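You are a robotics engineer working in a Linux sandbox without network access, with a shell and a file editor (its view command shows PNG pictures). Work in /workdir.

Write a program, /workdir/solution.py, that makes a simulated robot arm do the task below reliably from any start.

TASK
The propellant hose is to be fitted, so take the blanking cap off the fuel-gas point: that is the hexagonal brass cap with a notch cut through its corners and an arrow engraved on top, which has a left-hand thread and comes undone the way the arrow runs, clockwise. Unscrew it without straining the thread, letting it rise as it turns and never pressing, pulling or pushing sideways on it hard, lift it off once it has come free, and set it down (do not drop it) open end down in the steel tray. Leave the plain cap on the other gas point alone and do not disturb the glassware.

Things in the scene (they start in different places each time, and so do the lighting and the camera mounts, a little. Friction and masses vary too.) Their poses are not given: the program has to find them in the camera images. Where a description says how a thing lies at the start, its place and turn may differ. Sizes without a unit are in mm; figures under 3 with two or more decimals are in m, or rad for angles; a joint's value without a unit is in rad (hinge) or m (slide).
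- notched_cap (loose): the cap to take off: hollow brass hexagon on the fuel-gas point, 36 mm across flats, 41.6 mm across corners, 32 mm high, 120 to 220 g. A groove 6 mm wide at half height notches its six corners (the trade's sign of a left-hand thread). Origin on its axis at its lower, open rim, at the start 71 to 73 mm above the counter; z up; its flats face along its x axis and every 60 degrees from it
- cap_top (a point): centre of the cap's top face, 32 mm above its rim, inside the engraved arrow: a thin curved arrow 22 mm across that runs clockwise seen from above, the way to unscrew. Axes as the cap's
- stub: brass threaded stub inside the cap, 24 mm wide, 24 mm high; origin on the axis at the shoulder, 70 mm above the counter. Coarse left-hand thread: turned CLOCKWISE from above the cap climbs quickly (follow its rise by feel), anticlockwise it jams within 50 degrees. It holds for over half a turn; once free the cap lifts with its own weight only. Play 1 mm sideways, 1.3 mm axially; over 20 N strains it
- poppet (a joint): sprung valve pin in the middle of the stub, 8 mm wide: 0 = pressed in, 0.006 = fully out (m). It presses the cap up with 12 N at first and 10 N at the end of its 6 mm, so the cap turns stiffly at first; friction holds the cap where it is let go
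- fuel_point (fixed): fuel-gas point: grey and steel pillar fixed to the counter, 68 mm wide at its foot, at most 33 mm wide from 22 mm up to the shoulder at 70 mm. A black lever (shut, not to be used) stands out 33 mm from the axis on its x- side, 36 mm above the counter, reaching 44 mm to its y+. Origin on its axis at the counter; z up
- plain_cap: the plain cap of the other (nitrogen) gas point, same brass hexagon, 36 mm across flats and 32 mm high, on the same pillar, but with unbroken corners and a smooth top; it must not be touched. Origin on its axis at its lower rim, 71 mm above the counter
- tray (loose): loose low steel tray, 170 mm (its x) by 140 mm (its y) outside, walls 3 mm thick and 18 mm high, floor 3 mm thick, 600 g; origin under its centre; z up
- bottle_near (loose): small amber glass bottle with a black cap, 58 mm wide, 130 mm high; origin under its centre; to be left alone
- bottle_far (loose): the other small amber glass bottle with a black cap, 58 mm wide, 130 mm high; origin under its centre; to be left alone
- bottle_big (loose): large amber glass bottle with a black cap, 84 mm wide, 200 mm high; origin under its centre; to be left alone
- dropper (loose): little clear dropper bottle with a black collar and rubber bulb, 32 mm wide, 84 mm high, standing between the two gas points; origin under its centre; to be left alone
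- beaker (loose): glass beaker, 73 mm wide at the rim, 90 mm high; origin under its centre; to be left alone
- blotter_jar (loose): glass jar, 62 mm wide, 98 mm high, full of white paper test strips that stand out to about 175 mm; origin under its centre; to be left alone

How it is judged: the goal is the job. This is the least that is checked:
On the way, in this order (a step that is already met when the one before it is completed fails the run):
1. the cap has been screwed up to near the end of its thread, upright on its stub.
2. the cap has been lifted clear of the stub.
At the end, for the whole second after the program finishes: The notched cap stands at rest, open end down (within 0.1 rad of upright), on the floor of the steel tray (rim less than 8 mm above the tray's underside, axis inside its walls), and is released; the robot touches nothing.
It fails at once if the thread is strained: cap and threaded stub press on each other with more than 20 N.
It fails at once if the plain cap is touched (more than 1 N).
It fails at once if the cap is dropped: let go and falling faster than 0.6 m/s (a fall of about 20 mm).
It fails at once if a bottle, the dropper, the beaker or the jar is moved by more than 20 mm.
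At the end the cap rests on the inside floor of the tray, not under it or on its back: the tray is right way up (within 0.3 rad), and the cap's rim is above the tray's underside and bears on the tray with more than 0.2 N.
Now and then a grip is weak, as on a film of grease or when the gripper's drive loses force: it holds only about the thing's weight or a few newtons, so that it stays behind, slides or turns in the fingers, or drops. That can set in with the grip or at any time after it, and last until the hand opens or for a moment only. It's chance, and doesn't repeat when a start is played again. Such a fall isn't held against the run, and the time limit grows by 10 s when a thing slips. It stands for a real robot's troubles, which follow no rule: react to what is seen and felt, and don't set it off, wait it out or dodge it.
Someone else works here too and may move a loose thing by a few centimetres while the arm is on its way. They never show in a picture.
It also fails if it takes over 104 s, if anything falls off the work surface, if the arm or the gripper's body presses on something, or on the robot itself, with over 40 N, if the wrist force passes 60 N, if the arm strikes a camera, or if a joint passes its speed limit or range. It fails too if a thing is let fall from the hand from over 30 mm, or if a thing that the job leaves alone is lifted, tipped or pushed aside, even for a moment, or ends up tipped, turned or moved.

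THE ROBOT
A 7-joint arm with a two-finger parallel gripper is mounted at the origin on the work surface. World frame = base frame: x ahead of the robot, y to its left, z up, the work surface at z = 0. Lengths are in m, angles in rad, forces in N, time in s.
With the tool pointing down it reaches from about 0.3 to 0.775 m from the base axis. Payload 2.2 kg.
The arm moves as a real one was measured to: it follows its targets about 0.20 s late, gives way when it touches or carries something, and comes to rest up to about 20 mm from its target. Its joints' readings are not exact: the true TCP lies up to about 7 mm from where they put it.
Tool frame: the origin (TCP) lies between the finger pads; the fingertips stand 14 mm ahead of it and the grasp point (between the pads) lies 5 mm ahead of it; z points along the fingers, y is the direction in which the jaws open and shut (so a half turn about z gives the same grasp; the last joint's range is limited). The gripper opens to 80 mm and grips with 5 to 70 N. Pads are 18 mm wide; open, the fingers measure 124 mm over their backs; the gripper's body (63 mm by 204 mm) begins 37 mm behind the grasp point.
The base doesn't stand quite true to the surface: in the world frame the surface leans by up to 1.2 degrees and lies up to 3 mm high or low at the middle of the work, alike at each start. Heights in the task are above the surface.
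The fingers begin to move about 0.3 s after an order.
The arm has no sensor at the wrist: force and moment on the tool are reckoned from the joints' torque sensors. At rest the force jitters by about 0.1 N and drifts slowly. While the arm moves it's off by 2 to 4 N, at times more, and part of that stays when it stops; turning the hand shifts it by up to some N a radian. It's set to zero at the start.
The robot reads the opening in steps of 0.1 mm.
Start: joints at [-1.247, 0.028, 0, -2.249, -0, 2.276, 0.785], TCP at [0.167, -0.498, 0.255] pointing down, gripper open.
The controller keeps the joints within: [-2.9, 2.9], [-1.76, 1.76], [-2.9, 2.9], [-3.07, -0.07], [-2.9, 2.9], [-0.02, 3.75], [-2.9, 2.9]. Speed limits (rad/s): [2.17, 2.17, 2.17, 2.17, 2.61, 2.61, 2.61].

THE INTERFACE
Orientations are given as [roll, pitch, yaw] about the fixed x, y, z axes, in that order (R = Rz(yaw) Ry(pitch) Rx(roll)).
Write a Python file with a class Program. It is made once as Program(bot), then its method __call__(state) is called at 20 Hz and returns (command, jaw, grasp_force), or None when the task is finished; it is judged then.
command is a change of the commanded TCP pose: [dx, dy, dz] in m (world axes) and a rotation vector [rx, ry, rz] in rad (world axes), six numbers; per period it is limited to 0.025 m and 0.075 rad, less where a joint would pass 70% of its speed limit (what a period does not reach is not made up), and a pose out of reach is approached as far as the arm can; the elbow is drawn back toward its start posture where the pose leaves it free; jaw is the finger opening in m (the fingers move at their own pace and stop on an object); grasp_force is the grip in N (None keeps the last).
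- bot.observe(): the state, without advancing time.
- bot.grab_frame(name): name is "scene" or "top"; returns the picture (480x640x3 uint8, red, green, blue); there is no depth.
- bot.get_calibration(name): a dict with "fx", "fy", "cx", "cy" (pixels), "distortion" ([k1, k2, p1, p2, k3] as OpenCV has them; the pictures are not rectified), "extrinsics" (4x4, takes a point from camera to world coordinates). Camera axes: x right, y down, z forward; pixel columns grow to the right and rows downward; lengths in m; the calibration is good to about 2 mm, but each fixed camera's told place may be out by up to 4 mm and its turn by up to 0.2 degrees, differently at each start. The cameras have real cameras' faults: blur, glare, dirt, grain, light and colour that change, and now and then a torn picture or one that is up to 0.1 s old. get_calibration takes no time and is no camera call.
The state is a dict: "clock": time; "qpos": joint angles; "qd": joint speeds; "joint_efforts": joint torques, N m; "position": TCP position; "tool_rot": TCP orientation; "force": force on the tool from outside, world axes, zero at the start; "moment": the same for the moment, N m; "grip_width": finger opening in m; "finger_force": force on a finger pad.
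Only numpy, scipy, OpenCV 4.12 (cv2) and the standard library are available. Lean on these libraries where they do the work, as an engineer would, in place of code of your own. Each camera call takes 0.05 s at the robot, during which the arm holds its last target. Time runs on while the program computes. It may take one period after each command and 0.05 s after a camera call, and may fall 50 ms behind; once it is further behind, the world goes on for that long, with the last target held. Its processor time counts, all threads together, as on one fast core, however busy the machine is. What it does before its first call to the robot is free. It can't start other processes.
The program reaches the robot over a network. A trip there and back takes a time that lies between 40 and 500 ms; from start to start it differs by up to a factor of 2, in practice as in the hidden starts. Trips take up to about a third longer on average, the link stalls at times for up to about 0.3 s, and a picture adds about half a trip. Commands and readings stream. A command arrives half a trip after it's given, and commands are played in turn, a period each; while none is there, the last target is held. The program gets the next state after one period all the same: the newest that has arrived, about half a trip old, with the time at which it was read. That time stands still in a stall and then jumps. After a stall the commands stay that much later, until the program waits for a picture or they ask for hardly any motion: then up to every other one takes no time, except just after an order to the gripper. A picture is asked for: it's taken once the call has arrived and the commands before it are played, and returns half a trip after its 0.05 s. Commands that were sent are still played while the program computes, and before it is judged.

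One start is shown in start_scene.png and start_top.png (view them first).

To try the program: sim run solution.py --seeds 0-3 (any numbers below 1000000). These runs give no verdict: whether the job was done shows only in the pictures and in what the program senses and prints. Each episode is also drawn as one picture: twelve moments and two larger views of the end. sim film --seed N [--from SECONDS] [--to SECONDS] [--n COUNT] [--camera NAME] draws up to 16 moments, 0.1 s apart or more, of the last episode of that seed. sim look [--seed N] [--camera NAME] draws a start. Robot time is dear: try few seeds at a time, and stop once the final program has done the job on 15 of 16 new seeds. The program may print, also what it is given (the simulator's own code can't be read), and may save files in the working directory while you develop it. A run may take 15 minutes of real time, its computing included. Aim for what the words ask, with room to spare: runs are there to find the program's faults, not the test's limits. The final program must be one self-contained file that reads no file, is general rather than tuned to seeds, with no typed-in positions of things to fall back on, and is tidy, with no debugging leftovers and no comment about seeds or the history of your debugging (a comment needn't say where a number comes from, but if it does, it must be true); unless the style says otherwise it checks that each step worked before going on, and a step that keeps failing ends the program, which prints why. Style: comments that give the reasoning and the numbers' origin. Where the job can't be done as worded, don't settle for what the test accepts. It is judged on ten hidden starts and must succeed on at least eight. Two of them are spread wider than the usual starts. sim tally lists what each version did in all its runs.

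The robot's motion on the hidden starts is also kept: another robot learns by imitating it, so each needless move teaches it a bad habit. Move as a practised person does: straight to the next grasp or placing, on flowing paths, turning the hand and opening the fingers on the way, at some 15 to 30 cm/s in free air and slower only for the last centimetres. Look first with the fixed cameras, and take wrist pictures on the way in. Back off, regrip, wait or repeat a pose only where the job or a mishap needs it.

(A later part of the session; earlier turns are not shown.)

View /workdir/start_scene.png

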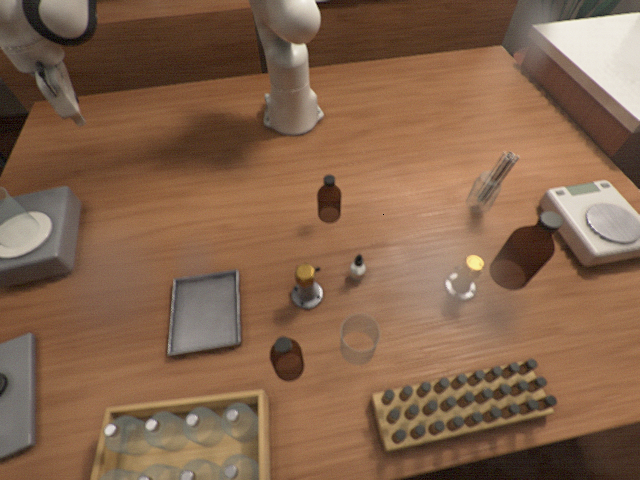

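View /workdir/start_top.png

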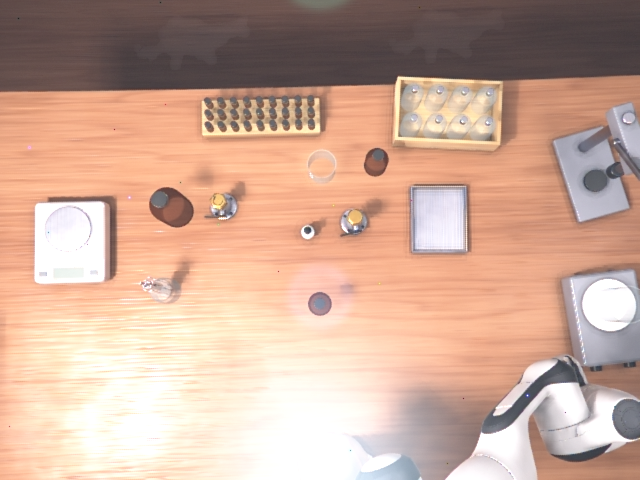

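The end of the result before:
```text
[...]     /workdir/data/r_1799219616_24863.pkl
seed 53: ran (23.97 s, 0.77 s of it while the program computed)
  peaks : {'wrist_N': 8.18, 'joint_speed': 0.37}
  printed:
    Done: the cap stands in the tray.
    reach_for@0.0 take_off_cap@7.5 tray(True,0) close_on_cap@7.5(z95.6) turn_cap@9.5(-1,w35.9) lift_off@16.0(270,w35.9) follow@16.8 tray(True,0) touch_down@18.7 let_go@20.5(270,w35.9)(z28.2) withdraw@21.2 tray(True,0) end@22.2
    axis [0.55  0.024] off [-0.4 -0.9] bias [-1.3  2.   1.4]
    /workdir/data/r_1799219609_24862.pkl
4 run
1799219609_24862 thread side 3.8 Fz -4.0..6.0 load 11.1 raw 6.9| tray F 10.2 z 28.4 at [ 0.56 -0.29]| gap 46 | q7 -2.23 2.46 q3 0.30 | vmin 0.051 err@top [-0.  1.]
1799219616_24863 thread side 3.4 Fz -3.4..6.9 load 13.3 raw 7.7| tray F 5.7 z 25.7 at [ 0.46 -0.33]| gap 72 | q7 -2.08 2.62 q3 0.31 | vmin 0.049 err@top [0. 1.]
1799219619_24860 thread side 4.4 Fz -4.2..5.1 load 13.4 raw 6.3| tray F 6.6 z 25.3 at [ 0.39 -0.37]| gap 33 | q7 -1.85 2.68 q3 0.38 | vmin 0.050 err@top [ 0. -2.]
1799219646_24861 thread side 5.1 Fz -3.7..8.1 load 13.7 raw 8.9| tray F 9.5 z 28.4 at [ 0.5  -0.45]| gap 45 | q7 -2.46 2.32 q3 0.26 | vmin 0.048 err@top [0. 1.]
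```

```bash
cd /workdir && cat solution.py
```

```bash
cd /workdir && md5sum solution.py && sim run solution.py --seeds 100-107 2>&1 | tail -120
```

```text
"""Unscrew the notched (left-hand) cap from the fuel-gas point and stand it in the tray.

1. The fixed cameras find both gas points, the engraved arrow (which tells the caps apart and
   gives the direction of the flats), the tall glassware and the tray.
2. The hand grips two flats from above and turns clockwise, yielding to the forces it feels.
   Where glassware stands within its sweep it works in short strokes, like a spanner.
3. A light pull lifts the cap as soon as the thread ends; it is set down in the tray by touch.

A pose is [x, y, height above the counter, yaw] of the grasp point, the tool pointing down.
"""
from collections import deque

import cv2
import numpy as np
from scipy import ndimage, optimize
from scipy.spatial.transform import Rotation

PERIOD = 0.05
FAST = 0.3                  # m/s in free air
TURN_LENGTH = 0.22          # m of path that a radian counts as: 1.36 rad/s, of 1.5 that may be ordered

# Counter frame to world frame. The counter's lean (0.66 degrees about x) and height are alike at
# each start; they were measured by stereo on the wood grain.
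COUNTER = np.eye(4)
COUNTER[:3, :3] = Rotation.from_euler("x", -0.0115).as_matrix()
COUNTER[2, 3] = -0.002

# Sizes from the task description.
CAP_HEIGHT = 0.032
CAP_RADIUS = 0.021
SEAT = 0.072                # the cap's rim when screwed on
CAP_TOP = SEAT + CAP_HEIGHT
FLAT = np.pi / 3            # from one flat to the next
TRAY_HALF = np.array([0.085, 0.070])
TRAY_FLOOR = 0.003

# The thread, as measured by following it.
RISE_PER_RAD = 0.016 / (2 * np.pi)
THREAD_TURN = np.radians(240)   # frees the cap, give or take SPARE_TURN
SPARE_TURN = np.radians(18)

# The grip.
GRIP_LEVEL = 0.022          # grasp point above the rim: the 18 mm pads lie on the cap's upper part
OPEN = 0.070                # 17 mm a side: room for the cameras' and the joints' errors together
AJAR = 0.058                # 8 mm past the corners: enough once the axis has been felt
SHUT = 0.028                # less than the cap, so that a lost cap shows in the opening
FLUSH = 0.0364              # below this the pads lie flush with the flats
TOUCH_FORCE = 5.0           # the least there is, for closing on the fixed cap
GRIP_FORCE = 25.0           # over ten times the cap's weight
YIELD = 0.003               # m/s per N; at 0.004 the arm (0.6 N/mm, 0.4 s late) starts to ring

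# The arm, as measured. Vectors are (outward from the base, to the left of that, up).
TCP_ERROR = np.array([0.004, -0.0025, 0])       # reading minus truth: the stub's axis felt against seen
SAG = np.array([0.002, 0.0025, 0.004])          # target minus reading, in the middle of the joints' friction
SINKING = np.array([0.006, 0, -0.004])          # added to that while sinking, taken off while rising

# Plan grid for searching: the arm's reach in front of it, plus the hand's half length.
GRID_ORIGIN = np.array([0.20, -0.70])
GRID_STEP = 0.004
GRID_SHAPE = (165, 340)
GRID_XY = GRID_ORIGIN + GRID_STEP * np.moveaxis(np.indices(GRID_SHAPE), 0, -1)
REACHABLE = abs(np.linalg.norm(GRID_XY, axis=-1) - 0.54) < 0.24
NEARBY = abs(np.linalg.norm(GRID_XY, axis=-1) - 0.55) < 0.33


class Failure(Exception):
    """A step that cannot be completed; the message says why."""


def rot2(angle):
    c, s = np.cos(angle), np.sin(angle)
    return np.array([[c, -s], [s, c]])


def wrap(angle):
    return (angle + np.pi) % (2 * np.pi) - np.pi


def outward(vector, at):
    """A vector given as (outward, left, up) at a place, as a change of pose."""
    return np.array([*(rot2(np.arctan2(at[1], at[0])) @ vector[:2]), vector[2], 0])


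def up(height):
    return np.array([0, 0, height, 0])


# ---------------------------------------------------------------------------------- seeing

def disc_mean(plan, outer, inner=0.0):
    """Mean of a plan over a disc (or ring) around every cell."""
    n = int(outer / GRID_STEP)
    r = np.hypot(*np.mgrid[-n:n + 1, -n:n + 1]) * GRID_STEP
    kernel = ((r <= outer) & (r >= inner)).astype(np.float32)
    return cv2.filter2D(plan, -1, kernel / kernel.sum())


def distance_to(xy):
    return np.hypot(GRID_XY[..., 0] - xy[0], GRID_XY[..., 1] - xy[1])


def away_from(places):
    return np.all([distance_to(xy) > 0.055 for xy in places], 0)


def peaks(score, count, least, apart=0.06):
    """The places of up to `count` separate peaks of a plan that score more than `least`."""
    found = []
    while len(found) < count and score.max() > least:
        found.append(GRID_XY[np.unravel_index(score.argmax(), score.shape)])
        score = score * (distance_to(found[-1]) > apart)
    return found


class View:
    """One camera's picture, with colour measured against the wood around each pixel.

    Ratios to the local wood keep the measures steady when light and colour change.
    """

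    def __init__(self, calibration, frames):
        c = calibration
        self.K = np.array([[c["fx"], 0, c["cx"]], [0, c["fy"], c["cy"]], [0, 0, 1]])
        self.distortion = np.asarray(c["distortion"], float)
        self.from_counter = np.linalg.inv(c["extrinsics"]) @ COUNTER
        self.eye = np.asarray(c["extrinsics"])[:3, 3]
        stack = np.array(frames, np.float32)
        if len(frames) > 3:     # leave out each pixel's extremes: one torn frame then does no harm
            rgb = (stack.sum(0) - stack.max(0) - stack.min(0)) / (len(frames) - 2)
        else:
            rgb = stack.mean(0)
        self.light = np.log(rgb.mean(-1) + 8)
        log = np.log(cv2.GaussianBlur(rgb, (0, 0), 0.8) + 8)
        red, yellow = log[..., 0] - log[..., 1], log[..., 1] - log[..., 2]
        wood_red, wood_yellow = self.wood(red), self.wood(yellow)
        # 0 on wood, 1 on steel, paper and black plastic.
        self.grey = np.clip(1 - (red + yellow) / np.maximum(wood_red + wood_yellow, 0.15), -0.3, 1)
        # Brass lacks only blue; wood and amber glass lack green as well.
        self.brass = np.clip((yellow - wood_yellow) - (red - wood_red), -0.5, 0.5)
        green = log[..., 1] - np.log(100)
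        self.dark = np.clip(self.wood(green) - green, -0.3, 1)

    @staticmethod
    def wood(channel):
        """Median over 130 pixels, of which nothing in the work area covers half."""
        small = cv2.resize(channel, None, fx=0.25, fy=0.25, interpolation=cv2.INTER_AREA)
        small = cv2.medianBlur(np.clip(small * 64 + 128.5, 0, 255).astype(np.uint8), 33)
        return (cv2.resize(small.astype(np.float32), channel.shape[::-1]) - 128) / 64

    def resample(self, image, corner, axes, shape, interpolation):
        """The image as it lies on a level grid; the columns of `axes` are the grid's two steps."""
        grid = np.array([[axes[0, 1], axes[0, 0], corner[0]], [axes[1, 1], axes[1, 0], corner[1]],
                         [0, 0, corner[2]], [0, 0, 1]])
        maps = cv2.initUndistortRectifyMap(self.K, self.distortion, np.linalg.inv(self.from_counter[:3] @ grid),
                                           np.eye(3), shape[::-1], cv2.CV_32FC1)
        return cv2.remap(image, *maps, interpolation)

    def plan(self, image, height):
        return self.resample(image, [*GRID_ORIGIN, height], GRID_STEP * np.eye(2), GRID_SHAPE, cv2.INTER_LINEAR)

    def patch(self, image, xy, height, half, yaw=0.0):
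        """A square of millimetre samples, `half` to each side of a point and turned by yaw."""
        axes = 0.001 * rot2(yaw)
        return self.resample(image, [*(xy - axes @ [half, half]), height], axes, (2 * half + 1,) * 2, cv2.INTER_CUBIC)

    def contrast(self, image, height, radius):
        """How far a disc at this height stands out from the ring around it (0 if it doesn't)."""
        plan = self.plan(image, height)
        return (disc_mean(plan, radius) - disc_mean(plan, radius + 0.016, radius + 0.008)).clip(0)


class Arrow:
    """Template of the engraved arrow as one camera sees it. Lengths are in mm here."""
    HALF = 14
    YAWS = np.radians(np.arange(0, 360, 10))

    def __init__(self, blur):
        # Shape measured on averaged pictures of the cap: an arc with the head at its clockwise
        # end, the tip 24 degrees past the normal of a flat (angle 0).
        fine = np.mgrid[-72:73, -72:73] / 5
        off_arc = abs(np.hypot(*fine) - 10.7)
        angle = (np.degrees(np.arctan2(fine[1], fine[0])) + 90) % 360 - 90
        ink = (off_arc < 0.5) & (angle > 0) & (angle < 218)
        ink |= (off_arc < 2.5 * (angle + 24) / 30) & (angle < 6)
        ink = cv2.GaussianBlur(ink.astype(np.float32), (0, 0), blur * 5)[2::5, 2::5]
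        u, v = np.mgrid[-self.HALF:self.HALF + 1, -self.HALF:self.HALF + 1]
        self.face = np.hypot(u, v) < 13.8       # inside the chamfer, which glints
        self.shading = np.linalg.qr(np.stack([u * 0 + 1.0, u, v], -1)[self.face])[0]
        self.bank = self.normalise(np.array([ndimage.rotate(ink, np.degrees(yaw), reshape=False, order=1)
                                             for yaw in self.YAWS]))

    def normalise(self, patches):
        values = patches[..., self.face]
        values = values - values @ self.shading @ self.shading.T
        return values / (np.linalg.norm(values, axis=-1, keepdims=True) + 1e-3)

    def search(self, view, xy, height, reach):
        """For each trial yaw the best correlation within `reach` mm of xy, and where it is."""
        patch = view.patch(view.light, xy, height, self.HALF + reach)
        windows = np.lib.stride_tricks.sliding_window_view(patch, self.face.shape)
        match = (-self.normalise(windows) @ self.bank.T).reshape(-1, len(self.YAWS))
        cells = np.stack(np.unravel_index(match.argmax(0), windows.shape[:2]), -1)
        return match.max(0).clip(0), xy + 0.001 * (cells - reach)

    def refine(self, view, xy, height, yaw):
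        """The best (correlation, yaw) close to a trial pose."""
        def mismatch(p):        # p in mm and tenths of a radian
            patch = view.patch(view.light, xy + p[:2] / 1000, height, self.HALF, yaw + p[2] / 10)
            return self.normalise(patch) @ self.bank[0]

        best = optimize.minimize(mismatch, np.zeros(3), method="Nelder-Mead", options=dict(
            initial_simplex=0.7 * np.eye(4, 3, -1), xatol=0.05, fatol=1e-3, maxfev=60))
        return -best.fun, yaw + best.x[2] / 10


ARROWS = (Arrow(blur=1.8), Arrow(blur=1.3))     # scene, top


def read_arrow(views, centres, height, reach):
    """(evidence, yaw of a flat's normal) of an arrow on the cap top that each view has at its centre.

    The search must stay close to the true centre, because the cap's edge looks like an arc too.
    """
    searches = [arrow.search(view, xy, height, reach) for arrow, view, xy in zip(ARROWS, views, centres)]
    evidence = -sum(np.log(1 - match ** 2) for match, _ in searches)    # at the same yaw in both
    k = evidence.argmax()
    matches, yaws = np.transpose([arrow.refine(view, places[k], height, Arrow.YAWS[k])
                                  for arrow, view, (_, places) in zip(ARROWS, views, searches)])
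    # Average the cameras, unless one of them could hardly see the arrow.
    return evidence[k], np.average(yaws, weights=np.clip(matches - matches.max() + 0.25, 0, 0.1))


def disc_centre(view, image, xy, height, radius):
    """The centre, to a millimetre and within 16 of xy, of a disc `radius` mm in size."""
    r = np.hypot(*np.mgrid[-radius - 6:radius + 7, -radius - 6:radius + 7])
    inside, outside = abs(r - radius + 3) < 3, abs(r - radius - 3) < 3
    kernel = np.float32(inside / inside.sum() - outside / outside.sum())
    score = cv2.matchTemplate(view.patch(image, xy, height, radius + 22), kernel, cv2.TM_CCORR)
    return xy + 0.001 * (np.array(np.unravel_index(score.argmax(), score.shape)) - 16)


def inspect_gas_point(views, xy):
    """(evidence of an arrow, axis, yaw of a flat's normal). The steel foot gives the axis."""
    feet = [disc_centre(view, view.grey.clip(0, 0.8), xy, 0.004, 34) for view in views]
    evidence, flat_yaw = read_arrow(views, feet, CAP_TOP, 2)
    # The cameras' errors are alike in size and leave them at most some 15 mm apart. If they differ
    # more, glare has misled the top camera.
    agree = np.linalg.norm(feet[0] - feet[1]) < 0.017
    return evidence, np.mean(feet, 0) if agree else feet[0], flat_yaw


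def inspect_loose_cap(views, xy, height):
    """(evidence of an arrow, axis, yaw of a flat's normal, height) of a cap with its top at `height`."""
    # The brass outline includes the sides, so it is centred about 8 mm below the top.
    centres = [disc_centre(view, view.brass, xy, height - 0.008, 19) for view in views]
    evidence, flat_yaw = read_arrow(views, centres, height, 4)
    return evidence, np.mean(centres, 0), flat_yaw, height


def find_gas_points(scene, top):
    """Both gas points: a brass disc 104 mm above a steel foot 68 mm wide."""
    cap = scene.contrast(scene.brass, CAP_TOP, 0.016)
    foot = scene.contrast(scene.grey, 0.006, 0.032)
    # The top camera may be blinded by glare, so here and below it only adds to the score.
    above = ndimage.maximum_filter(top.contrast(top.brass, CAP_TOP, 0.016), 5).clip(0, 0.3)
    return peaks(np.sqrt(cap * foot) * (1 + 3 * above) * REACHABLE, 2, 0.25)


def find_bottles(scene, top, height, radius, count, others):
    """Amber bottles of one size: a dark body in both views, best under a black lid."""
    body = np.min([scene.contrast(scene.dark, share * height, radius) for share in (0.1, 0.6)], 0)
    lid, lid_above = (view.contrast(view.grey, height - 0.004, 0.45 * radius) for view in (scene, top))
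    above = top.contrast(top.dark, 0.4 * height, radius) + lid_above
    return peaks(np.cbrt(body * (0.3 + lid) * (0.2 + above)) * NEARBY * away_from(others), count, 0.25)


def find_strips(scene, top, others):
    """The tips of the jar's paper strips: in the oblique view, the end of a narrow grey streak."""
    onward = GRID_XY - scene.eye[:2]
    onward /= np.linalg.norm(onward, axis=-1, keepdims=True)
    across = onward[..., ::-1] * [1, -1]

    def shifted(plan, by):
        cells = (GRID_XY + by - GRID_ORIGIN) / GRID_STEP
        return cv2.remap(plan, cells[..., ::-1].astype(np.float32), None, cv2.INTER_NEAREST)

    def grey_at(height):
        return disc_mean(scene.plan(scene.grey, height), 0.009)

    def streak(height, lean, background):
        plan = grey_at(height)
        ridge = plan - background(shifted(plan, 0.04 * across), shifted(plan, -0.04 * across))
        return ndimage.maximum_filter(ridge, lean).clip(0)

    # The bundle leans, so lower down it may lie a few cells to the side. The jar has wood on both
    # sides of it; higher up, the scales may show on one side.
    stem = np.min([streak(0.165, 1, np.minimum), streak(0.135, 3, np.minimum), streak(0.105, 3, np.minimum),
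                   streak(0.075, 5, np.maximum), streak(0.045, 7, np.maximum)], 0)
    tips = grey_at(0.172)
    end = (tips - shifted(tips, 0.028 * onward)).clip(0)
    above = ndimage.maximum_filter(top.contrast(top.grey, 0.172, 0.014), 3) + top.contrast(top.grey, 0.1, 0.03)
< truncated lines 302-715 >
... == 3 and np.ptp(widths) < 0.0002
                if squeezing or (at_rest and arm.width < 0.043 and arm.jaw < 0.034):
                    arm.jaw, arm.grip = SHUT, GRIP_FORCE
                    squeezing += 1
        return False

    def let_go(self):
        """Take the load off the arm, so that it doesn't jump, and open the fingers."""
        arm = self.arm
        arm.relax()
        arm.jaw = AJAR
        for _ in range(40):
            if arm.width > 0.048:        # clear of the cap's corners
                return
            yield
        raise Failure("the fingers do not open")

    # ---- unscrewing

    def take_off_cap(self):
        """Grip, turn and regrip as often as it takes, ending with the cap lifted off its thread."""
        arm = self.arm
        for grips in range(14):     # the narrowest sector takes 11 strokes; the rest are for slips
            rise = RISE_PER_RAD * min(self.turned, THREAD_TURN)
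            place = np.array([*self.stub_axis(), SEAT + GRIP_LEVEL + rise])
            sectors = free_sectors(place, self.obstacles, arm.pose[3] if grips else None)
            turn = max(THREAD_TURN + SPARE_TURN - self.turned, SPARE_TURN)
            start, lowest = plan_stroke(sectors, self.flat_yaw - self.turned, turn, arm.pose[3])
            yield from self.reach_for(np.array([*place, start]), self.obstacles)
            if not grips:       # the fingers take 0.3 s to start closing: time for a picture
                arm.jaw = AJAR
                yield
                self.look_at_tray(arm.pose)
            gripped = yield from self.close_on_cap()
            last_yaw = max(lowest, start - turn - SPARE_TURN)       # a little extra, where there is room
            if gripped and (yield from self.turn_cap(last_yaw)) and (yield from self.lift_off()):
                return
            if self.turned > THREAD_TURN + np.pi:
                raise Failure("the cap turns but does not come free")
            carried_on = gripped and not arm.empty and (arm.firm or arm.width < FLUSH)
            yield from self.let_go()
            if carried_on:      # the lagging hand took the cap a little further before it opened
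                self.count_turn()
        raise Failure("the fingers keep losing the cap on its stub")

    def stub_axis(self):
        """The axis lay midway between the pads at each pose held; the cameras settle the rest."""
        if not self.held_at:
            return self.axis
        poses = np.array(self.held_at)
        normals = np.column_stack([-np.sin(poses[:, 3]), np.cos(poses[:, 3])])
        offsets = np.sum(normals * (poses[:, :2] - self.axis), 1)
        return self.axis + np.linalg.solve(normals.T @ normals / len(poses) + 0.04 * np.eye(2),
                                           normals.T @ offsets / len(poses))

    def count_turn(self):
        """The cap has turned with the hand since the last pose held."""
        arm = self.arm
        self.turned += self.held_at[-1][3] - arm.pose[3]
        self.held_at.append(arm.pose)
        if arm.width < FLUSH:       # count any swing of the cap into line with the pads
            self.turned += wrap(6 * (self.flat_yaw + np.pi / 2 - self.turned - arm.pose[3])) / 6

    def turn_cap(self, last_yaw):
        """Turn clockwise as far as `last_yaw`, following the thread. True if the cap should be free."""
        arm = self.arm
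        first = arm.pose
        self.held_at.append(first)
        # The last joint sticks, and stops about 0.04 rad short of its target.
        last_target = last_yaw + arm.target[3] - first[3] - 0.04
        finishing = self.turned + first[3] - last_yaw > THREAD_TURN + SPARE_TURN / 2
        # The arm came down onto the cap and now has to rise. Until its joints' friction has turned
        # round, it would bear outward on the cap, so draw the target in over the first half second.
        away = outward([1, 0, 0], first)
        arm.sinking = -0.5
        draw_in = np.clip((arm.target - first - arm.slack() - arm.trim) @ away, 0, 0.01) / 0.5 * away
        rate, waited, weak, narrowest = 0.0, 0, 0, arm.width
        for period in range(400):
            # A weak grip shows as a lack of squeeze, or as the corners prising the fingers apart.
            narrowest = min(narrowest, arm.width)
            if arm.firm and arm.width < narrowest + 0.0015:
                weak = 0
                self.count_turn()
            else:
                weak += 1
            # The hand's rise beyond what the turning explains: the cap is off its thread, or, if
            # negative, the pads are sliding down it.
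            surplus = arm.pose[2] - first[2] - RISE_PER_RAD * (first[3] - arm.pose[3])
            if weak > 2 or surplus < -0.004:
                print("The grip is slipping; taking a new one.")
                return False
            room = max(arm.target[3] - last_target, 0)
            waited += room < 0.001
            if (surplus > 0.005 and self.turned > np.pi) or (waited > 2 and finishing):
                return True
            if waited > 6:
                return False
            # 0.8 rad/s, less when the hand is slow to yield sideways, and braking for the end.
            side = np.linalg.norm(arm.force[:2])
            rate = min(rate + 2 * PERIOD, 0.8 * np.clip((8 - side) / 4.5, 0, 1), np.sqrt(4 * room), room / PERIOD)
            # For the first 120 degrees the poppet loads the thread with some 10 N, which a
            # light press relieves. Towards the end, pull with a little more than the cap's weight.
            press = np.interp(np.degrees(self.turned), [100, 150, 210], [4.5, 0.0, -3.0 if finishing else -1.0])
            climb = RISE_PER_RAD * rate + YIELD * (arm.force[2] - press)
            arm.nudge([*(YIELD * arm.force[:2]), climb, -rate] - draw_in * (period < 10))
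            yield
        raise Failure("the cap does not turn freely")

    def lift_off(self):
        """Draw the freed cap straight up until its rim is above the stub. False if it stays."""
        arm = self.arm
        heights = deque(maxlen=25)
        while arm.pose[2] < SEAT + GRIP_LEVEL + 0.026:
            heights.append(arm.pose[2])
            stuck = len(heights) == heights.maxlen and heights[-1] - heights[0] < 0.002
            # A weak grip can be renewed as long as the cap has hardly left its thread.
            weak = not arm.firm and arm.pose[2] < SEAT + GRIP_LEVEL + 0.016
            if stuck or weak or arm.empty or arm.force[2] < -9:
                return False
            # Rise at up to 4 cm/s, coming to a stop at a pull of 6 N.
            arm.nudge([*(YIELD * arm.force[:2]), min(0.008 * (arm.force[2] + 6), 0.04), 0])
            yield
        self.lift_speed, arm.sinking = 0.06, -1.0
        return True

    # ---- setting down

    def surroundings(self):
        """Everything the hand must avoid away from the stub, the bared fuel point included."""
        fuel_point = [[*self.axis, 0.017, CAP_TOP + 0.004], [*self.axis, 0.055, 0.042]]
        return np.vstack([self.obstacles, fuel_point, self.clutter])

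    def plan_placing(self):
        """A pose near the tray's middle where the hand has room, turning as little as will do."""
        centre, tray_yaw = self.tray
        yaw_now = self.arm.pose[3]
        yaws = np.clip(yaw_now + np.radians(np.arange(-100, 101, 10)), *wrist_range(centre))
        shifts = [rot2(tray_yaw) @ (u, v) for u in (0, -0.025, 0.025) for v in (0, -0.015, 0.015)]
        poses = np.array([[*(centre + shift), TRAY_FLOOR + GRIP_LEVEL, yaw] for shift in shifts for yaw in yaws])
        things = self.surroundings()
        near = things[np.linalg.norm(things[:, :2] - centre, axis=1) < 0.23]
        gaps = clearance(poses, near).min(1, initial=0.03)      # more than 30 mm is no better
        best = np.argmax(gaps - 0.004 * abs(poses[:, 3] - yaw_now)
                         - 0.3 * np.linalg.norm(poses[:, :2] - centre, axis=1))
        if gaps[best] < 0.003:
            raise Failure("there is no room for the hand over the tray")
        return poses[best]

    def follow(self, poses):
        """Carry the cap along timed poses. False as soon as it is lost."""
        for pose in poses:
            self.arm.track(pose)
            yield
            if self.arm.empty:
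                return False
        return True

    def stand_cap_in_tray(self):
        """Carry the cap over, set it down by touch and withdraw. True if it is then seen there."""
        arm = self.arm
        lead = up(0.25 * self.lift_speed)       # the orders run about 0.25 s ahead of the readings
        arm.restart_tracking(lead)
        start, speed = arm.pose + lead, self.lift_speed
        # Straight up until the rim is over the poppet even if the cap hangs from the fingertips.
        lift = float(np.clip(SEAT + GRIP_LEVEL + 0.044 - start[2], 0.005, 0.05))
        for _ in range(4):
            goal = self.plan_placing()
            hover = goal + up(0.04)             # the rim is then 25 mm above the tray's walls
            path = plan_path(start, hover, lift, 0.005, self.surroundings(), True)
            if not (yield from self.follow(time_path(path, FAST, speed, 0.03))):
                return False
            start, speed, lift = hover, 0.0, 0.005
            if not self.tray_lies_under(hover):
                continue
            if not (yield from self.touch_down(hover, goal)):
                return False
            # Stopping 15 mm high could mean that the cap stands on the tray's wall.
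            if arm.pose[2] < goal[2] + 0.01 or self.tray_lies_under(arm.pose):
                break
            arm.relax()
            start, lift = arm.pose, 0.025
        else:
            raise Failure("the tray does not stay under the hand")
        yield from self.let_go()
        yield from self.withdraw()
        scene = self.look_at_tray(arm.pose + up(0.03))      # the readings trail the rising hand
        brass = scene.contrast(scene.brass, TRAY_FLOOR + CAP_HEIGHT, 0.018)
        # The cap scores 0.13 or more here, the empty tray 0.04 or less.
        return brass[distance_to(goal[:2]) < 0.02].max() > 0.08 and self.outside_tray(goal[:2]) < -0.02

    def tray_lies_under(self, pose):
        """Look again: is there still room inside the tray's walls for the cap and opening fingers?"""
        self.look_at_tray(pose)
        return self.outside_tray(pose[:2]) < -0.043

    def touch_down(self, hover, goal):
        """Lower the cap until the tray bears it. False if it is lost on the way."""
        arm = self.arm
        # Slow for the last 20 mm, as the cap may hang lower than it was gripped; slowest for the last 8.
        path = np.linspace(hover, goal - up(0.02), 40)
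        limits = np.interp(path[:, 2] - goal[2], [0.008, 0.02, 0.03], [0.018, 0.04, 0.08])
        recent = deque(maxlen=4)
        for pose in time_path(path, limits, 0.03, 0.018):
            arm.track(pose)
            yield
            if arm.empty:
                return False
            if arm.fresh or not recent:
                recent.append((arm.pose[2], arm.force[2]))
            heights, forces = np.array(recent).T
            # Down once the weight is off the hand and it has stopped, or the force leaves no doubt.
            if len(recent) == 4 and (forces.mean() > 6 or (forces.mean() > 1 and np.ptp(heights) < 0.001)):
                return True
        raise Failure("the cap meets no floor where the tray's should be")

    def withdraw(self):
        """Straight up out of the cameras' way, and clear of all that is low."""
        arm = self.arm
        arm.restart_tracking()
        path = np.linspace(arm.pose, arm.pose + up(max(0.16 - arm.pose[2], 0.02)), 30)
        for pose in time_path(path, FAST):
            arm.track(pose)
            yield

    # ---- after a slip

    def retrieve_cap(self):
        """Find a cap that has slipped out and take hold of it again. True if it stands in the tray."""
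        arm = self.arm
        print("The cap is not where it should be; looking for it.")
        arm.jaw = OPEN
        # Come to rest first: the hand may have been under way.
        for _ in range(6):
            yield
        yield from self.withdraw()
        # Swing 0.7 rad towards the start, so that the arm hides the cap from neither camera.
        bearing = max(np.arctan2(arm.pose[1], arm.pose[0]) - 0.7, np.arctan2(self.home[1], self.home[0]))
        xy = np.linalg.norm(self.home[:2]) * rot2(bearing)[:, 0]
        aside = np.array([*xy, self.home[2], np.clip(arm.pose[3], *wrist_range(xy))])
        for pose in time_path(plan_path(arm.pose, aside, 0.0, 0.0, self.obstacles, False), FAST):
            arm.track(pose)
            yield
        on_stub = CAP_TOP + RISE_PER_RAD * THREAD_TURN
        for views in self.more_views((4, 4)):
            brass = np.sqrt(np.prod([ndimage.maximum_filter(view.contrast(view.brass, CAP_HEIGHT, 0.016), 3) + 0.02
                                     for view in views], 0)) * REACHABLE
            places = [(xy, CAP_HEIGHT + 0.001) for xy in peaks(brass, 3, 0.05, 0.04)] + [(self.axis, on_stub)]
            evidence, xy, flat_yaw, height = max((inspect_loose_cap(views, *place) for place in places),
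                                                 key=lambda found: found[0])
            if evidence > 1.3:      # the arrow shows only if the cap is upright
                break
        else:
            raise Failure("the cap is nowhere to be seen standing upright")
        if height == on_stub:
            self.flat_yaw = flat_yaw + self.turned
            yield from self.take_off_cap()
            return False
        self.tray = find_tray(views[0], REACHABLE, distance_to(xy) < 0.04) or self.tray
        if self.outside_tray(xy) < -0.015:
            return True
        yield from self.pick_from_counter(xy, flat_yaw)
        return False

    def pick_from_counter(self, xy, flat_yaw):
        """Grip a cap that stands on the counter, by the pair of flats that leaves the most room."""
        arm = self.arm
        centre, tray_yaw = self.tray
        corners = TRAY_HALF * np.array([[1, 1], [1, -1], [-1, -1], [-1, 1], [1, 1]]) @ rot2(tray_yaw).T + centre
        walls = [[*point, 0.002, 0.018] for point in np.linspace(corners[:-1], corners[1:], 20).reshape(-1, 2)]
        things = np.vstack([self.surroundings(), walls])
        poses = np.array([[*xy, GRIP_LEVEL, yaw] for yaw in flat_grips(flat_yaw, *wrist_range(xy))])
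        gaps = clearance(poses, things).min(1, initial=0.02)
        best = np.argmax(gaps - 0.002 * abs(poses[:, 3] - arm.pose[3]))
        if gaps[best] < 0.003:
            raise Failure("the cap has fallen where the hand has no room to grip it")
        for _ in range(3):
            yield from self.reach_for(poses[best], things)
            if (yield from self.close_on_cap()):
                self.lift_speed = 0.0
                return
            yield from self.let_go()
        raise Failure("the fingers get no hold on the fallen cap")
```

```text
f3c83c23c289cf8afc83d8b53530924a  solution.py
seed 100: ran (25.34 s, 0.8 s of it while the program computed)
  peaks (forces smoothed over 0.04 s; joint_speed as a share of its limit): {'wrist_N': 5.99, 'joint_speed': 0.32}
  printed:
    Done: the cap stands in the tray.
seed 101: ran (25.32 s, 0.77 s of it while the program computed)
  peaks (forces smoothed over 0.04 s; joint_speed as a share of its limit): {'wrist_N': 9.38, 'joint_speed': 0.37}
  printed:
    Done: the cap stands in the tray.
seed 102: ran (23.78 s, 0.72 s of it while the program computed)
  peaks (forces smoothed over 0.04 s; joint_speed as a share of its limit): {'wrist_N': 10.08, 'joint_speed': 0.35}; upsets: ['tray was moved 26 mm at 17.7 s']
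  printed:
    Done: the cap stands in the tray.
seed 103: ran (23.39 s, 0.72 s of it while the program computed)
  peaks (forces smoothed over 0.04 s; joint_speed as a share of its limit): {'wrist_N': 6.91, 'joint_speed': 0.41}; upsets: ['tray was moved 18 mm at 4.3 s']
  printed:
    Done: the cap stands in the tray.
seed 104: ran (23.56 s, 0.7 s of it while the program computed)
  peaks (forces smoothed over 0.04 s; joint_speed as a share of its limit): {'wrist_N': 7.11, 'joint_speed': 0.36}
  printed:
    Done: the cap stands in the tray.
seed 105: ran (40.62 s, 0.89 s of it while the program computed)
  peaks (forces smoothed over 0.04 s; joint_speed as a share of its limit): {'wrist_N': 8.59, 'joint_speed': 0.49}; upsets: ['tray was moved 29 mm at 29.4 s']
  printed:
    The cap is not where it should be; looking for it.
    Done: the cap stands in the tray.
seed 106: ran (24.67 s, 0.79 s of it while the program computed)
  peaks (forces smoothed over 0.04 s; joint_speed as a share of its limit): {'wrist_N': 10.58, 'joint_speed': 0.34}
  printed:
    Done: the cap stands in the tray.
seed 107: ran (24.62 s, 0.82 s of it while the program computed)
  peaks (forces smoothed over 0.04 s; joint_speed as a share of its limit): {'wrist_N': 10.75, 'joint_speed': 0.36}
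  printed:
    Done: the cap stands in the tray.
seed 100 drawn, picture: /workdir/pics/film_69_100.png
seed 101 drawn, picture: /workdir/pics/film_69_101.png
seed 102 drawn, picture: /workdir/pics/film_69_102.png
seed 103 drawn, picture: /workdir/pics/film_69_103.png
seed 104 drawn, picture: /workdir/pics/film_69_104.png
seed 105 drawn, picture: /workdir/pics/film_69_105.png
seed 106 drawn, picture: /workdir/pics/film_69_106.png
seed 107 drawn, picture: /workdir/pics/film_69_107.png
8 run
```

View /workdir/pics/film_69_105.png

```bash
cd /workdir && sed -n 300,720p solution.py
```

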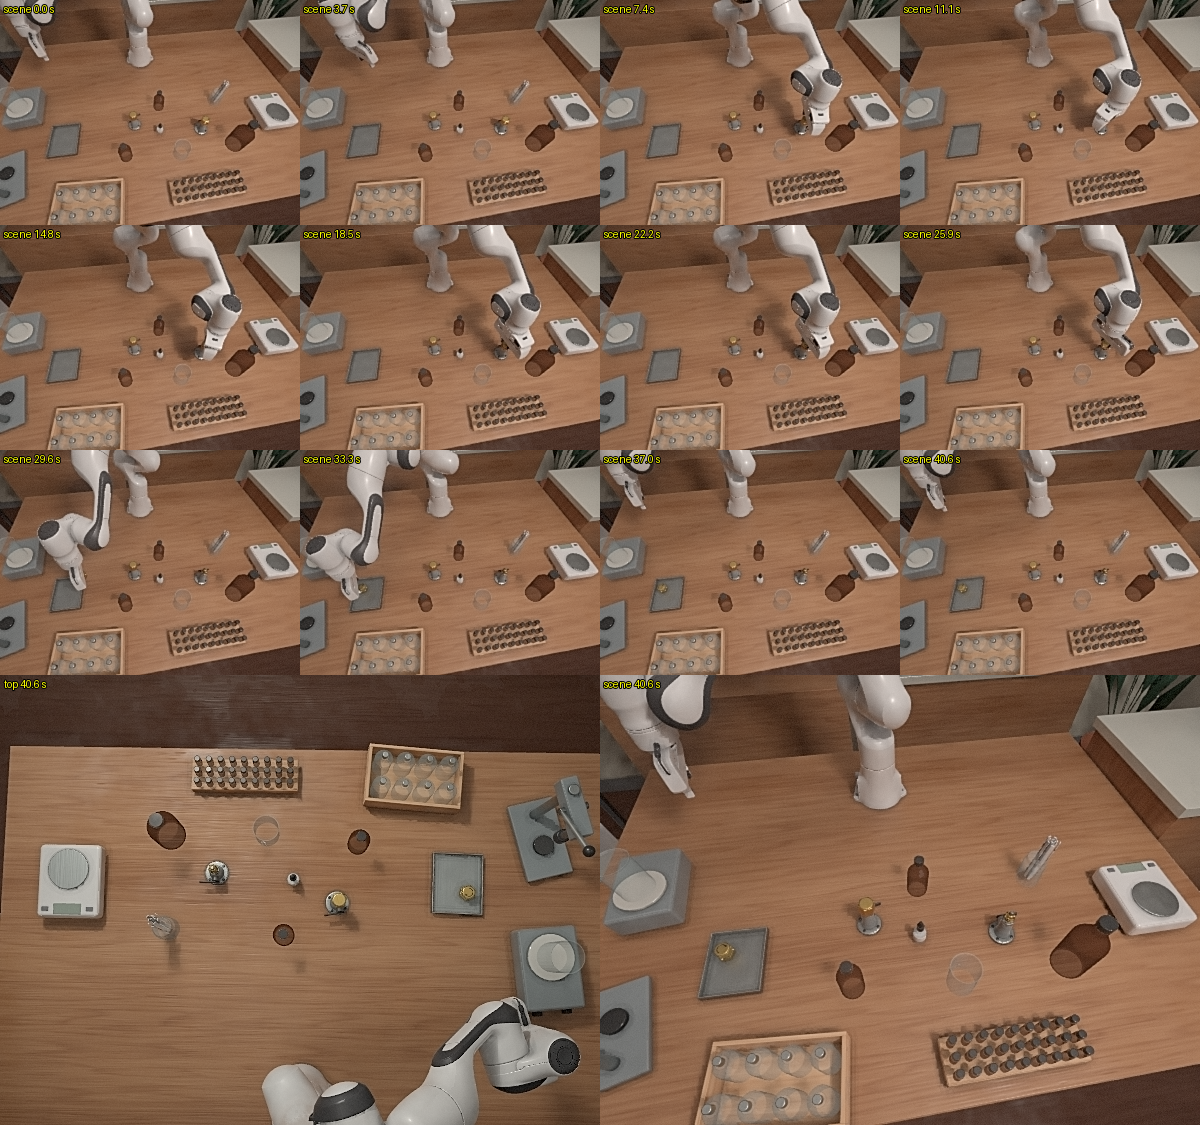

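```text
    end = (tips - shifted(tips, 0.028 * onward)).clip(0)
    above = ndimage.maximum_filter(top.contrast(top.grey, 0.172, 0.014), 3) + top.contrast(top.grey, 0.1, 0.03)
    return peaks(np.cbrt(stem * (0.1 + end) * (0.1 + above)) * REACHABLE * away_from(others), 1, 0.15)


def find_tray(scene, allowed, hidden):
    """The tray's (centre, yaw): 170 x 140 mm of steel with wood all round it; None if not seen.

    Its centre is sought in the `allowed` cells, and `hidden` cells count neither for nor against.
    """
    coarse = np.s_[::2, ::2]    # 8 mm cells will do
    steel = scene.plan(scene.grey, 0.009).clip(0, 0.7) / 0.7
    plan = np.where(hidden, 0, 2 * steel - 1)[coarse].astype(np.float32)
    seen = np.float32(~hidden[coarse])
    offsets = np.moveaxis(np.mgrid[-17:18, -17:18], 0, -1) * 2 * GRID_STEP
    yaws, scores = np.radians(np.arange(-90, 90, 15)), []
    for yaw in yaws:
        outside = (abs(offsets @ rot2(yaw)) - TRAY_HALF).max(-1)
        kernel = np.float32(outside < 0) - np.float32((outside > 0.002) & (outside < 0.03))
        kernel /= abs(kernel).sum()
        scores.append(cv2.filter2D(plan, -1, kernel) / cv2.filter2D(seen, -1, abs(kernel)).clip(0.3))
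    scores = np.array(scores) * allowed[coarse]
    if scores.max() < 0.55:     # a perfect match scores 1
        return None
    weights = (scores.max(0) - scores.max() + 0.05).clip(0)     # the peak's middle, finer than a cell
    return np.tensordot(weights, GRID_XY[coarse], 2) / weights.sum(), yaws[scores.max((1, 2)).argmax()]


def find_clutter(scene, tray):
    """Outline points of all that is neither bare wood nor the tray, taken to stand on the counter."""
    other = disc_mean(scene.plan(np.maximum(scene.grey, 2 * scene.brass), 0.0), 0.006) > 0.45
    centre, yaw = tray
    other &= (abs((GRID_XY - centre) @ rot2(yaw)) - TRAY_HALF).max(-1) > 0.025
    return GRID_XY[other & ~ndimage.binary_erosion(other)][::2]


def hidden_by_arm(view, pose):
    """The plan cells of the counter that the hand, the wrist or the held cap hides from a camera."""
    jaw_axis = rot2(pose[3])[:, 1]
    balls = [(pose[:2] + along * jaw_axis, pose[2] + level, 0.045)
             for along in np.linspace(-0.08, 0.08, 5) for level in (0.06, 0.09)]
    balls += [(pose[:2], pose[2], 0.045)] + [(pose[:2], pose[2] + level, 0.065) for level in (0.13, 0.19, 0.25)]
    rays = np.dstack([GRID_XY, np.zeros(GRID_SHAPE)]) - view.eye
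    rays /= np.linalg.norm(rays, axis=-1, keepdims=True)
    hidden = np.zeros(GRID_SHAPE, bool)
    for xy, height, radius in balls:
        to_ball = np.array([*xy, height]) - view.eye
        hidden |= (rays @ to_ball) ** 2 > to_ball @ to_ball - radius ** 2
    return hidden


# -------------------------------------------------------------------------------- planning

def clearance(poses, obstacles, holding=False):
    """Gaps between the hand at each pose (rows) and upright cylinders [x, y, radius, height]."""
    poses = np.atleast_2d(poses)[:, None]
    dx, dy = obstacles[:, 0] - poses[..., 0], obstacles[:, 1] - poses[..., 1]
    cos, sin = np.cos(poses[..., 3]), np.sin(poses[..., 3])
    across, along = abs(cos * dx + sin * dy), abs(cos * dy - sin * dx)
    # The body, the fingers and their tips as boxes: half thickness, half length along the jaws,
    # and height of the underside above the grasp point.
    boxes = [(0.0315, 0.102, 0.037), (0.011, OPEN / 2 + 0.022, 0.012), (0.009, OPEN / 2 + 0.012, -0.009)]
    if holding:
        boxes.append((CAP_RADIUS, CAP_RADIUS, -GRIP_LEVEL))
    gaps = [np.maximum(np.hypot((across - thick).clip(0), (along - long).clip(0)) - obstacles[:, 2],
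                       poses[..., 2] + under - obstacles[:, 3]) for thick, long, under in boxes]
    return np.min(gaps, axis=0)


def wrist_range(xy):
    """The yaws at which the last joint stays 0.12 rad inside its limits of 2.9."""
    middle = np.arctan2(xy[1], xy[0]) + np.pi / 4
    return middle - 2.78, middle + 2.78


def free_sectors(place, obstacles, yaw_now=None):
    """Ranges of yaw (low, high) through which the hand can turn at a place [x, y, height].

    A hand that is already down among the glassware (at yaw_now) must stay in the sector it is in.
    """
    yaws = np.arange(*wrist_range(place), np.radians(1))
    gaps = clearance(np.column_stack([np.tile(place, (len(yaws), 1)), yaws]), obstacles).min(1)
    # 15 mm covers the errors of sight and grip with room to spare. Give way on that only as far as
    # is needed to go on from flat to flat, and in a tighter corner make do with shorter strokes.
    # The pairs are (margin, least width in degrees).
    for margin, least in ((0.015, 64), (0.012, 64), (0.009, 64), (0.007, 45), (0.005, 35), (0.002, 25)):
        runs = ndimage.find_objects(ndimage.label(gaps > margin)[0])
        sectors = [(yaws[run][0], yaws[run][-1]) for run in runs if len(yaws[run]) > least]
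        if yaw_now is not None:
            sectors = [(low, high) for low, high in sectors if low - 0.25 < yaw_now < high + 0.25]
        if sectors:
            return sectors
    raise Failure("the glassware leaves the hand no room to turn the cap")


def flat_grips(flat_yaw, low, high):
    """The yaws in a range at which the pads lie on two flats (the jaws close at 90 degrees to yaw)."""
    return np.arange(low + (flat_yaw + np.pi / 2 - low) % FLAT, high, FLAT)


def plan_stroke(sectors, flat_yaw, turn, yaw_now):
    """(yaw to grip at, lowest yaw allowed) for turning the cap clockwise by `turn` more.

    Fewest regrips come first, then the longest stroke, then the least turning on the way there.
    """
    options = []
    for low, high in sectors:
        if high - low > FLAT:       # 0.2 rad off a flat is no harm
            starts = np.minimum(flat_grips(flat_yaw, low, high + 0.2), high)
            later_stroke = FLAT * ((high - low) // FLAT)
        else:                       # no room to reach the next flat; the pads also hold on corners
            starts, later_stroke = [high], high - low
        for start in starts:
            regrips = np.ceil(max(turn - (start - low), 0) / later_stroke)
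            options.append((regrips, -min(start - low, turn), abs(start - yaw_now), start, low))
    return min(options)[-2:]


def plan_path(start, goal, lift, drop, obstacles, holding):
    """Poses from start to goal: straight up by `lift`, over in one low arc, straight down by `drop`."""
    u = np.linspace(0, 1, 60)[:, None]
    span = np.linalg.norm((goal - start)[:2])
    # Keep 20 mm from everything, or nearly as much as the two ends leave.
    needed = np.minimum(0.02, clearance([start + up(lift), goal], obstacles, holding).min(0) - 0.003)
    bulge = 0.0
    for _ in range(25):
        a, b = start + up(lift), goal + up(drop)
        leave = a + up(min(0.06, span / 3)) if lift else a + (b - a) * [0.4, 0.4, 0, 0.4]
        arrive = b + up(min(0.08, span / 3))
        arc = ((1 - u) ** 3 * a + 3 * u * (1 - u) ** 2 * (leave + up(bulge))
               + 3 * u ** 2 * (1 - u) * (arrive + up(bulge)) + u ** 3 * b)
        tight = u[(clearance(arc, obstacles, holding) < needed).any(1), 0]
        if not len(tight):
            return np.vstack([np.linspace(start, a, 20), arc, np.linspace(b, goal, 20)])
        if tight[0] < 0.2:      # make room in the part of the path that lacks it
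            lift += 0.015
        elif tight[-1] > 0.8:
            drop += 0.015
        else:
            bulge += 0.02
    raise Failure("there is no clear path for the hand")


def time_path(path, limits, first_speed=0.0, last_speed=0.0):
    """One pose per period along a path, given a speed limit at each of its points."""
    def spacing(poses):
        steps = np.diff(poses, axis=0)
        return steps[:, :3], np.maximum(np.linalg.norm(steps[:, :3], axis=1), TURN_LENGTH * abs(steps[:, 3]))

    distinct = np.r_[True, spacing(path)[1] > 1e-7]
    path, speed = path[distinct], np.broadcast_to(limits, len(path))[distinct].astype(float)
    if len(path) < 3:
        return path[-1:]
    steps, lengths = spacing(path)
    # At most 0.6 m/s^2 in a bend, or the lagging arm would cut it.
    bend = np.linalg.norm(np.diff(steps / lengths[:, None], axis=0), axis=1) / lengths[1:]
    speed[1:-1] = np.minimum(speed[1:-1], np.sqrt(0.6 / (bend + 1e-6)).clip(0.05))
    speed[0], speed[-1] = first_speed, last_speed
    for i, length in enumerate(lengths):            # speed up at 0.6 m/s^2
        speed[i + 1] = min(speed[i + 1], np.sqrt(speed[i] ** 2 + 1.2 * length))
    for i in reversed(range(len(lengths))):         # slow down at 0.4, as the arm lags
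        speed[i] = min(speed[i], np.sqrt(speed[i + 1] ** 2 + 0.8 * lengths[i]))
    times = np.r_[0, np.cumsum(2 * lengths / (speed[1:] + speed[:-1]))]
    ticks = np.arange(PERIOD, times[-1] + PERIOD, PERIOD)
    return np.column_stack([np.interp(ticks, times, column) for column in path.T])


# ---------------------------------------------------------------------------------- moving

class Arm:
    """The arm's state in the counter frame, and the targets sent to it.

    The arm is soft and its joints stick, so it rests millimetres from its target. In free air
    `track` allows for that and trims away what is left; `nudge` serves for force control.
    """

    def __init__(self, state):
        self.pose = np.array([0, 0, 0, state["tool_rot"][2]])
        self.start_yaw = self.pose[3]
        self.force_bias = np.zeros(3)
        self.free_air = []
        self.clock = -np.inf
        self.sense(state)
        self.target = self.sent = self.pose + outward(TCP_ERROR, self.pose)
        self.tilt_target, self.tilt_sent = np.zeros(2), np.zeros(2)
        self.trail = deque(maxlen=14)
        self.sinking = 0.0
        self.restart_tracking()
        self.jaw, self.grip = OPEN, TOUCH_FORCE

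    def sense(self, state):
        tool = Rotation.from_euler("xyz", state["tool_rot"]).as_matrix()
        grasp_point = np.linalg.solve(COUNTER, [*(state["position"] + 0.005 * tool[:, 2]), 1])[:3]
        yaw = self.pose[3] + wrap(np.arctan2(tool[1, 0], tool[0, 0]) - self.pose[3])
        self.pose = np.array([*grasp_point, yaw]) - outward(TCP_ERROR, grasp_point)
        self.fresh, self.clock = state["clock"] > self.clock, state["clock"]    # a stalled link repeats itself
        self.tilt = np.cross(-tool[:, 2], COUNTER[:3, 2])[:2]
        self.raw_force = np.asarray(state["force"])
        self.force = self.raw_force - self.bias_matrix(yaw) @ self.force_bias
        self.width, self.squeeze = state["grip_width"], state["finger_force"]

    def bias_matrix(self, yaw):
        """The force reading's error turns with the hand, and was zeroed at the start yaw."""
        matrix = np.eye(3)
        matrix[:2, :2] = rot2(yaw - self.start_yaw) - np.eye(2)
        return matrix

    def learn_force_bias(self):
        """Fit that error to all readings taken so far with nothing in the hand."""
        matrix = np.vstack([self.bias_matrix(yaw) for yaw, _ in self.free_air])
        self.force_bias = np.linalg.lstsq(matrix, np.concatenate([f for _, f in self.free_air]), rcond=0.05)[0]

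    def slack(self):
        """How far the target must stand off a pose for the arm to get there."""
        return outward(TCP_ERROR + SAG + self.sinking * SINKING, self.pose)

    def relax(self):
        """Aim at the present place, so that the hand stays there once nothing holds it."""
        self.sinking = 0.6
        self.target = np.r_[(self.pose + self.slack() + self.trim)[:3], self.target[3]]

    def restart_tracking(self, lead=0.0):
        """Go on from where the arm is (plus the `lead` of its orders) without a jump in the target."""
        self.trim = self.target - (self.pose + lead + self.slack())
        self.error = np.zeros(4)
        self.trail.extend([self.pose] * self.trail.maxlen)

    def track(self, wanted):
        """Aim at the next pose of a path."""
        self.trail.append(wanted)
        # The readings trail the orders by 0.15 to 0.65 s: measure against the nearest pose asked
        # for in that time, so that mere lateness is not taken for an error.
        past = np.array(self.trail)[:-3]
        errors = np.linspace(past[:-1], past[1:], 6).reshape(-1, 4) - self.pose
        self.error = np.r_[errors[np.linalg.norm(errors[:, :3], axis=1).argmin(), :3],
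                           errors[abs(errors[:, 3]).argmin(), 3]]
        # The allowance for friction changes sides over 10 mm of vertical travel.
        self.sinking = np.clip(self.sinking - (wanted[2] - self.trail[-2][2]) / 0.005, -1, 1)
        # At speed the arm cuts corners, which says nothing of where it will stop: the trim then
        # fades instead of learning. Chasing the last millimetre would only make the arm hunt.
        speed = np.linalg.norm((wanted - self.trail[-10])[:3]) / (9 * PERIOD)
        slow = np.clip(2 - speed / 0.065, 0, 1)
        small, large = np.array([0.001, 0.001, 0.0015, 0]), np.array([0.008, 0.008, 0.008, 0.05])
        error = np.clip(self.error - np.clip(self.error, -small, small), -large, large)
        self.trim = self.trim + PERIOD * (1.3 * slow * error - 2 * (1 - slow) * self.trim)
        self.tilt_target = self.tilt_target + PERIOD * (0.4 + slow) * self.tilt
        self.target = wanted + self.slack() + self.trim

    def nudge(self, velocity):
        """Move the target on for one period, keeping the hand square to the counter."""
        self.target = self.target + PERIOD * np.asarray(velocity)
        self.tilt_target = np.clip(self.tilt_target + 0.7 * PERIOD * self.tilt, -0.06, 0.06)

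    def command(self):
        """The order for this period. Steps stay inside the robot's limits, so that none is lost."""
        step = np.clip(self.target - self.sent, [-0.014] * 3 + [-0.072], [0.014] * 3 + [0.072])
        turn = (Rotation.from_rotvec([*self.tilt_target, 0]) * Rotation.from_rotvec([0, 0, step[3]])
                * Rotation.from_rotvec([*self.tilt_sent, 0]).inv())
        self.sent, self.tilt_sent = self.sent + step, self.tilt_target
        return np.r_[COUNTER[:3, :3] @ step[:3], turn.as_rotvec()], self.jaw, self.grip

    @property
    def empty(self):
        return self.width < 0.033       # the cap is 36 mm across flats

    @property
    def firm(self):
        # A sound grip reads within 1 N of its order; one of 18 N was seen to slide.
        return self.squeeze > 0.8 * GRIP_FORCE and not self.empty


class Program:
    """The job is a generator that yields once per period, after setting the arm's targets."""

    def __init__(self, bot):
        self.bot = bot
        self.arm = None
        self.job = self.run()

    def __call__(self, state):
        if self.arm is None:
            self.arm = Arm(state)
        self.arm.sense(state)
        try:
            next(self.job)
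        except StopIteration:
            return None
        except Failure as failure:
            print("Stopped:", failure)
            return None
        return self.arm.command()

    def run(self):
        self.home = self.arm.pose
        self.turned = 0.0       # how far the cap has been unscrewed
        self.held_at = []       # the hand's poses while it held the cap on the stub
        self.lift_speed = 0.0   # how fast the hand is rising when a carry begins
        self.survey()
        yield from self.take_off_cap()
        for _ in range(3):
            if (yield from self.stand_cap_in_tray()) or (yield from self.retrieve_cap()):
                print("Done: the cap stands in the tray.")
                return
        raise Failure("the cap keeps slipping out of the fingers")

    # ---- looking

    def view(self, name, frames):
        return View(self.bot.get_calibration(name), frames)

    def more_views(self, rounds):
        """Both cameras' views, each time with more pictures averaged against the grain."""
        frames = {"scene": [], "top": []}
        for count in rounds:
            for _ in range(count):
                for name in frames:
                    frames[name].append(self.bot.grab_frame(name))
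            yield [self.view(name, frames[name]) for name in frames]

    def survey(self):
        """Find everything before moving, taking more pictures only if the first leave doubt."""
        for views in self.more_views((4, 4, 6)):
            scene, top = views
            points = find_gas_points(scene, top)
            self.tray = find_tray(scene, REACHABLE, np.zeros(GRID_SHAPE, bool))
            if len(points) < 2 or self.tray is None:
                trouble = "the two gas points and the tray are not all in sight"
                continue
            plain, notched = sorted((inspect_gas_point(views, xy) for xy in points), key=lambda found: found[0])
            if notched[0] > plain[0] + 0.4:     # an arrow scores about 1.4 to 3.4, a plain top up to 0.5
                break
            trouble = "the arrow does not show clearly enough to tell the caps apart"
        else:
            raise Failure(trouble)
        self.axis, self.flat_yaw = notched[1:]
        big = find_bottles(scene, top, 0.200, 0.042, 1, points)
        small = find_bottles(scene, top, 0.130, 0.029, 2, points + big)
        strips = find_strips(scene, top, points + big + small)
        # Each thing as stacked cylinders of (radius, height). Lids and shoulders are read off the
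        # pictures; the strips' tips stand up to 18 mm off the jar's axis.
        shapes = [([plain[1]], [(CAP_RADIUS + 0.004, CAP_TOP), (0.055, 0.042)]),
                  (big, [(0.042, 0.175), (0.024, 0.200)]),
                  (small, [(0.029, 0.112), (0.016, 0.130)]),
                  (strips, [(0.049, 0.098), (0.026, 0.178)])]
        self.obstacles = np.array([[*xy, *part] for places, parts in shapes for xy in places for part in parts])
        # Whatever else stands about (dropper, beaker, pillars, furniture) is taken to be 100 mm high.
        self.clutter = np.array([[*xy, 0.0, 0.1] for xy in find_clutter(scene, self.tray)])

    def look_at_tray(self, pose):
        """Bring the tray's place up to date, as someone may have moved it. Returns the view."""
        for _ in range(2):      # a second picture only if the first is spoilt
            scene = self.view("scene", [self.bot.grab_frame("scene")])
            tray = find_tray(scene, distance_to(self.tray[0]) < 0.1, hidden_by_arm(scene, pose))
            if tray is not None:
                self.tray = tray
                break
        return scene

    def outside_tray(self, xy):
        """How far a point lies outside the tray's outline (negative inside)."""
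        centre, yaw = self.tray
        return (abs((xy - centre) @ rot2(yaw)) - TRAY_HALF).max()

    # ---- taking hold

    def reach_for(self, grasp, obstacles):
        """Bring the open fingers around the cap."""
        arm = self.arm
        arm.restart_tracking()
        if np.linalg.norm((grasp - arm.pose)[:2]) > 0.02:
            # The last 60 mm are straight down and slow: the arm takes that long to settle sideways.
            arm.jaw = OPEN
            path = plan_path(arm.pose, grasp, 0.0, 0.06, obstacles, False)
            limits = np.where(np.linalg.norm((path - grasp)[:, :3], axis=1) > 0.055, FAST, 0.06)
        else:       # a regrip: turn back on the spot, and sink at no more than 5 cm/s
            if np.linalg.norm((grasp - arm.pose)[:3]) < 0.004:      # too little to unstick the joints for
                grasp = np.r_[arm.pose[:3], grasp[3]]
            path = np.linspace(arm.pose, grasp, 40)
            _, _, sink, turn = abs(grasp - arm.pose)
            limits = np.clip(0.05 * TURN_LENGTH * turn / (sink + 1e-6), 0.05, FAST)
        for pose in time_path(path, limits):
            # Wait above the cap only if the hand is too far off for the fingers to pass it.
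            for _ in range(40):
                arm.track(pose)
                arm.free_air.append((arm.pose[3], arm.raw_force))
                yield
                if not 0.012 < pose[2] - grasp[2] < 0.022 or np.linalg.norm(arm.error[:2]) < 0.009:
                    break
            if min(force[2] for _, force in arm.free_air[-3:]) > 10:
                raise Failure("the fingers came down on something")
        arm.learn_force_bias()
        for _ in range(25):
            if np.all(abs(grasp - arm.pose) < [0.003, 0.003, 0.004, 0.06]):
                return
            arm.track(grasp)
            yield

    def close_on_cap(self):
        """Close softly, letting the first finger to touch centre the hand. True if the grip is firm."""
        arm = self.arm
        arm.grip = TOUCH_FORCE
        widths = deque(maxlen=3)
        squeezing = 0
        for _ in range(80):
            # 25 mm/s near the cap keeps the knock on the thread small.
            arm.jaw = max(SHUT, arm.jaw - PERIOD * (0.06 if arm.jaw > 0.052 else 0.025))
            side = arm.force[:2] - np.clip(arm.force[:2], -1.5, 1.5)        # less is noise
            arm.nudge([*(YIELD * side), 0, 0])
            yield
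            if arm.firm:
                return True
            if arm.empty or squeezing > 14:
                break
            if arm.fresh:
                widths.append(arm.width)
                at_rest = len(widths) == 3 and np.ptp(widths) < 0.0002
                if squeezing or (at_rest and arm.width < 0.043 and arm.jaw < 0.034):
                    arm.jaw, arm.grip = SHUT, GRIP_FORCE
                    squeezing += 1
        return False
```

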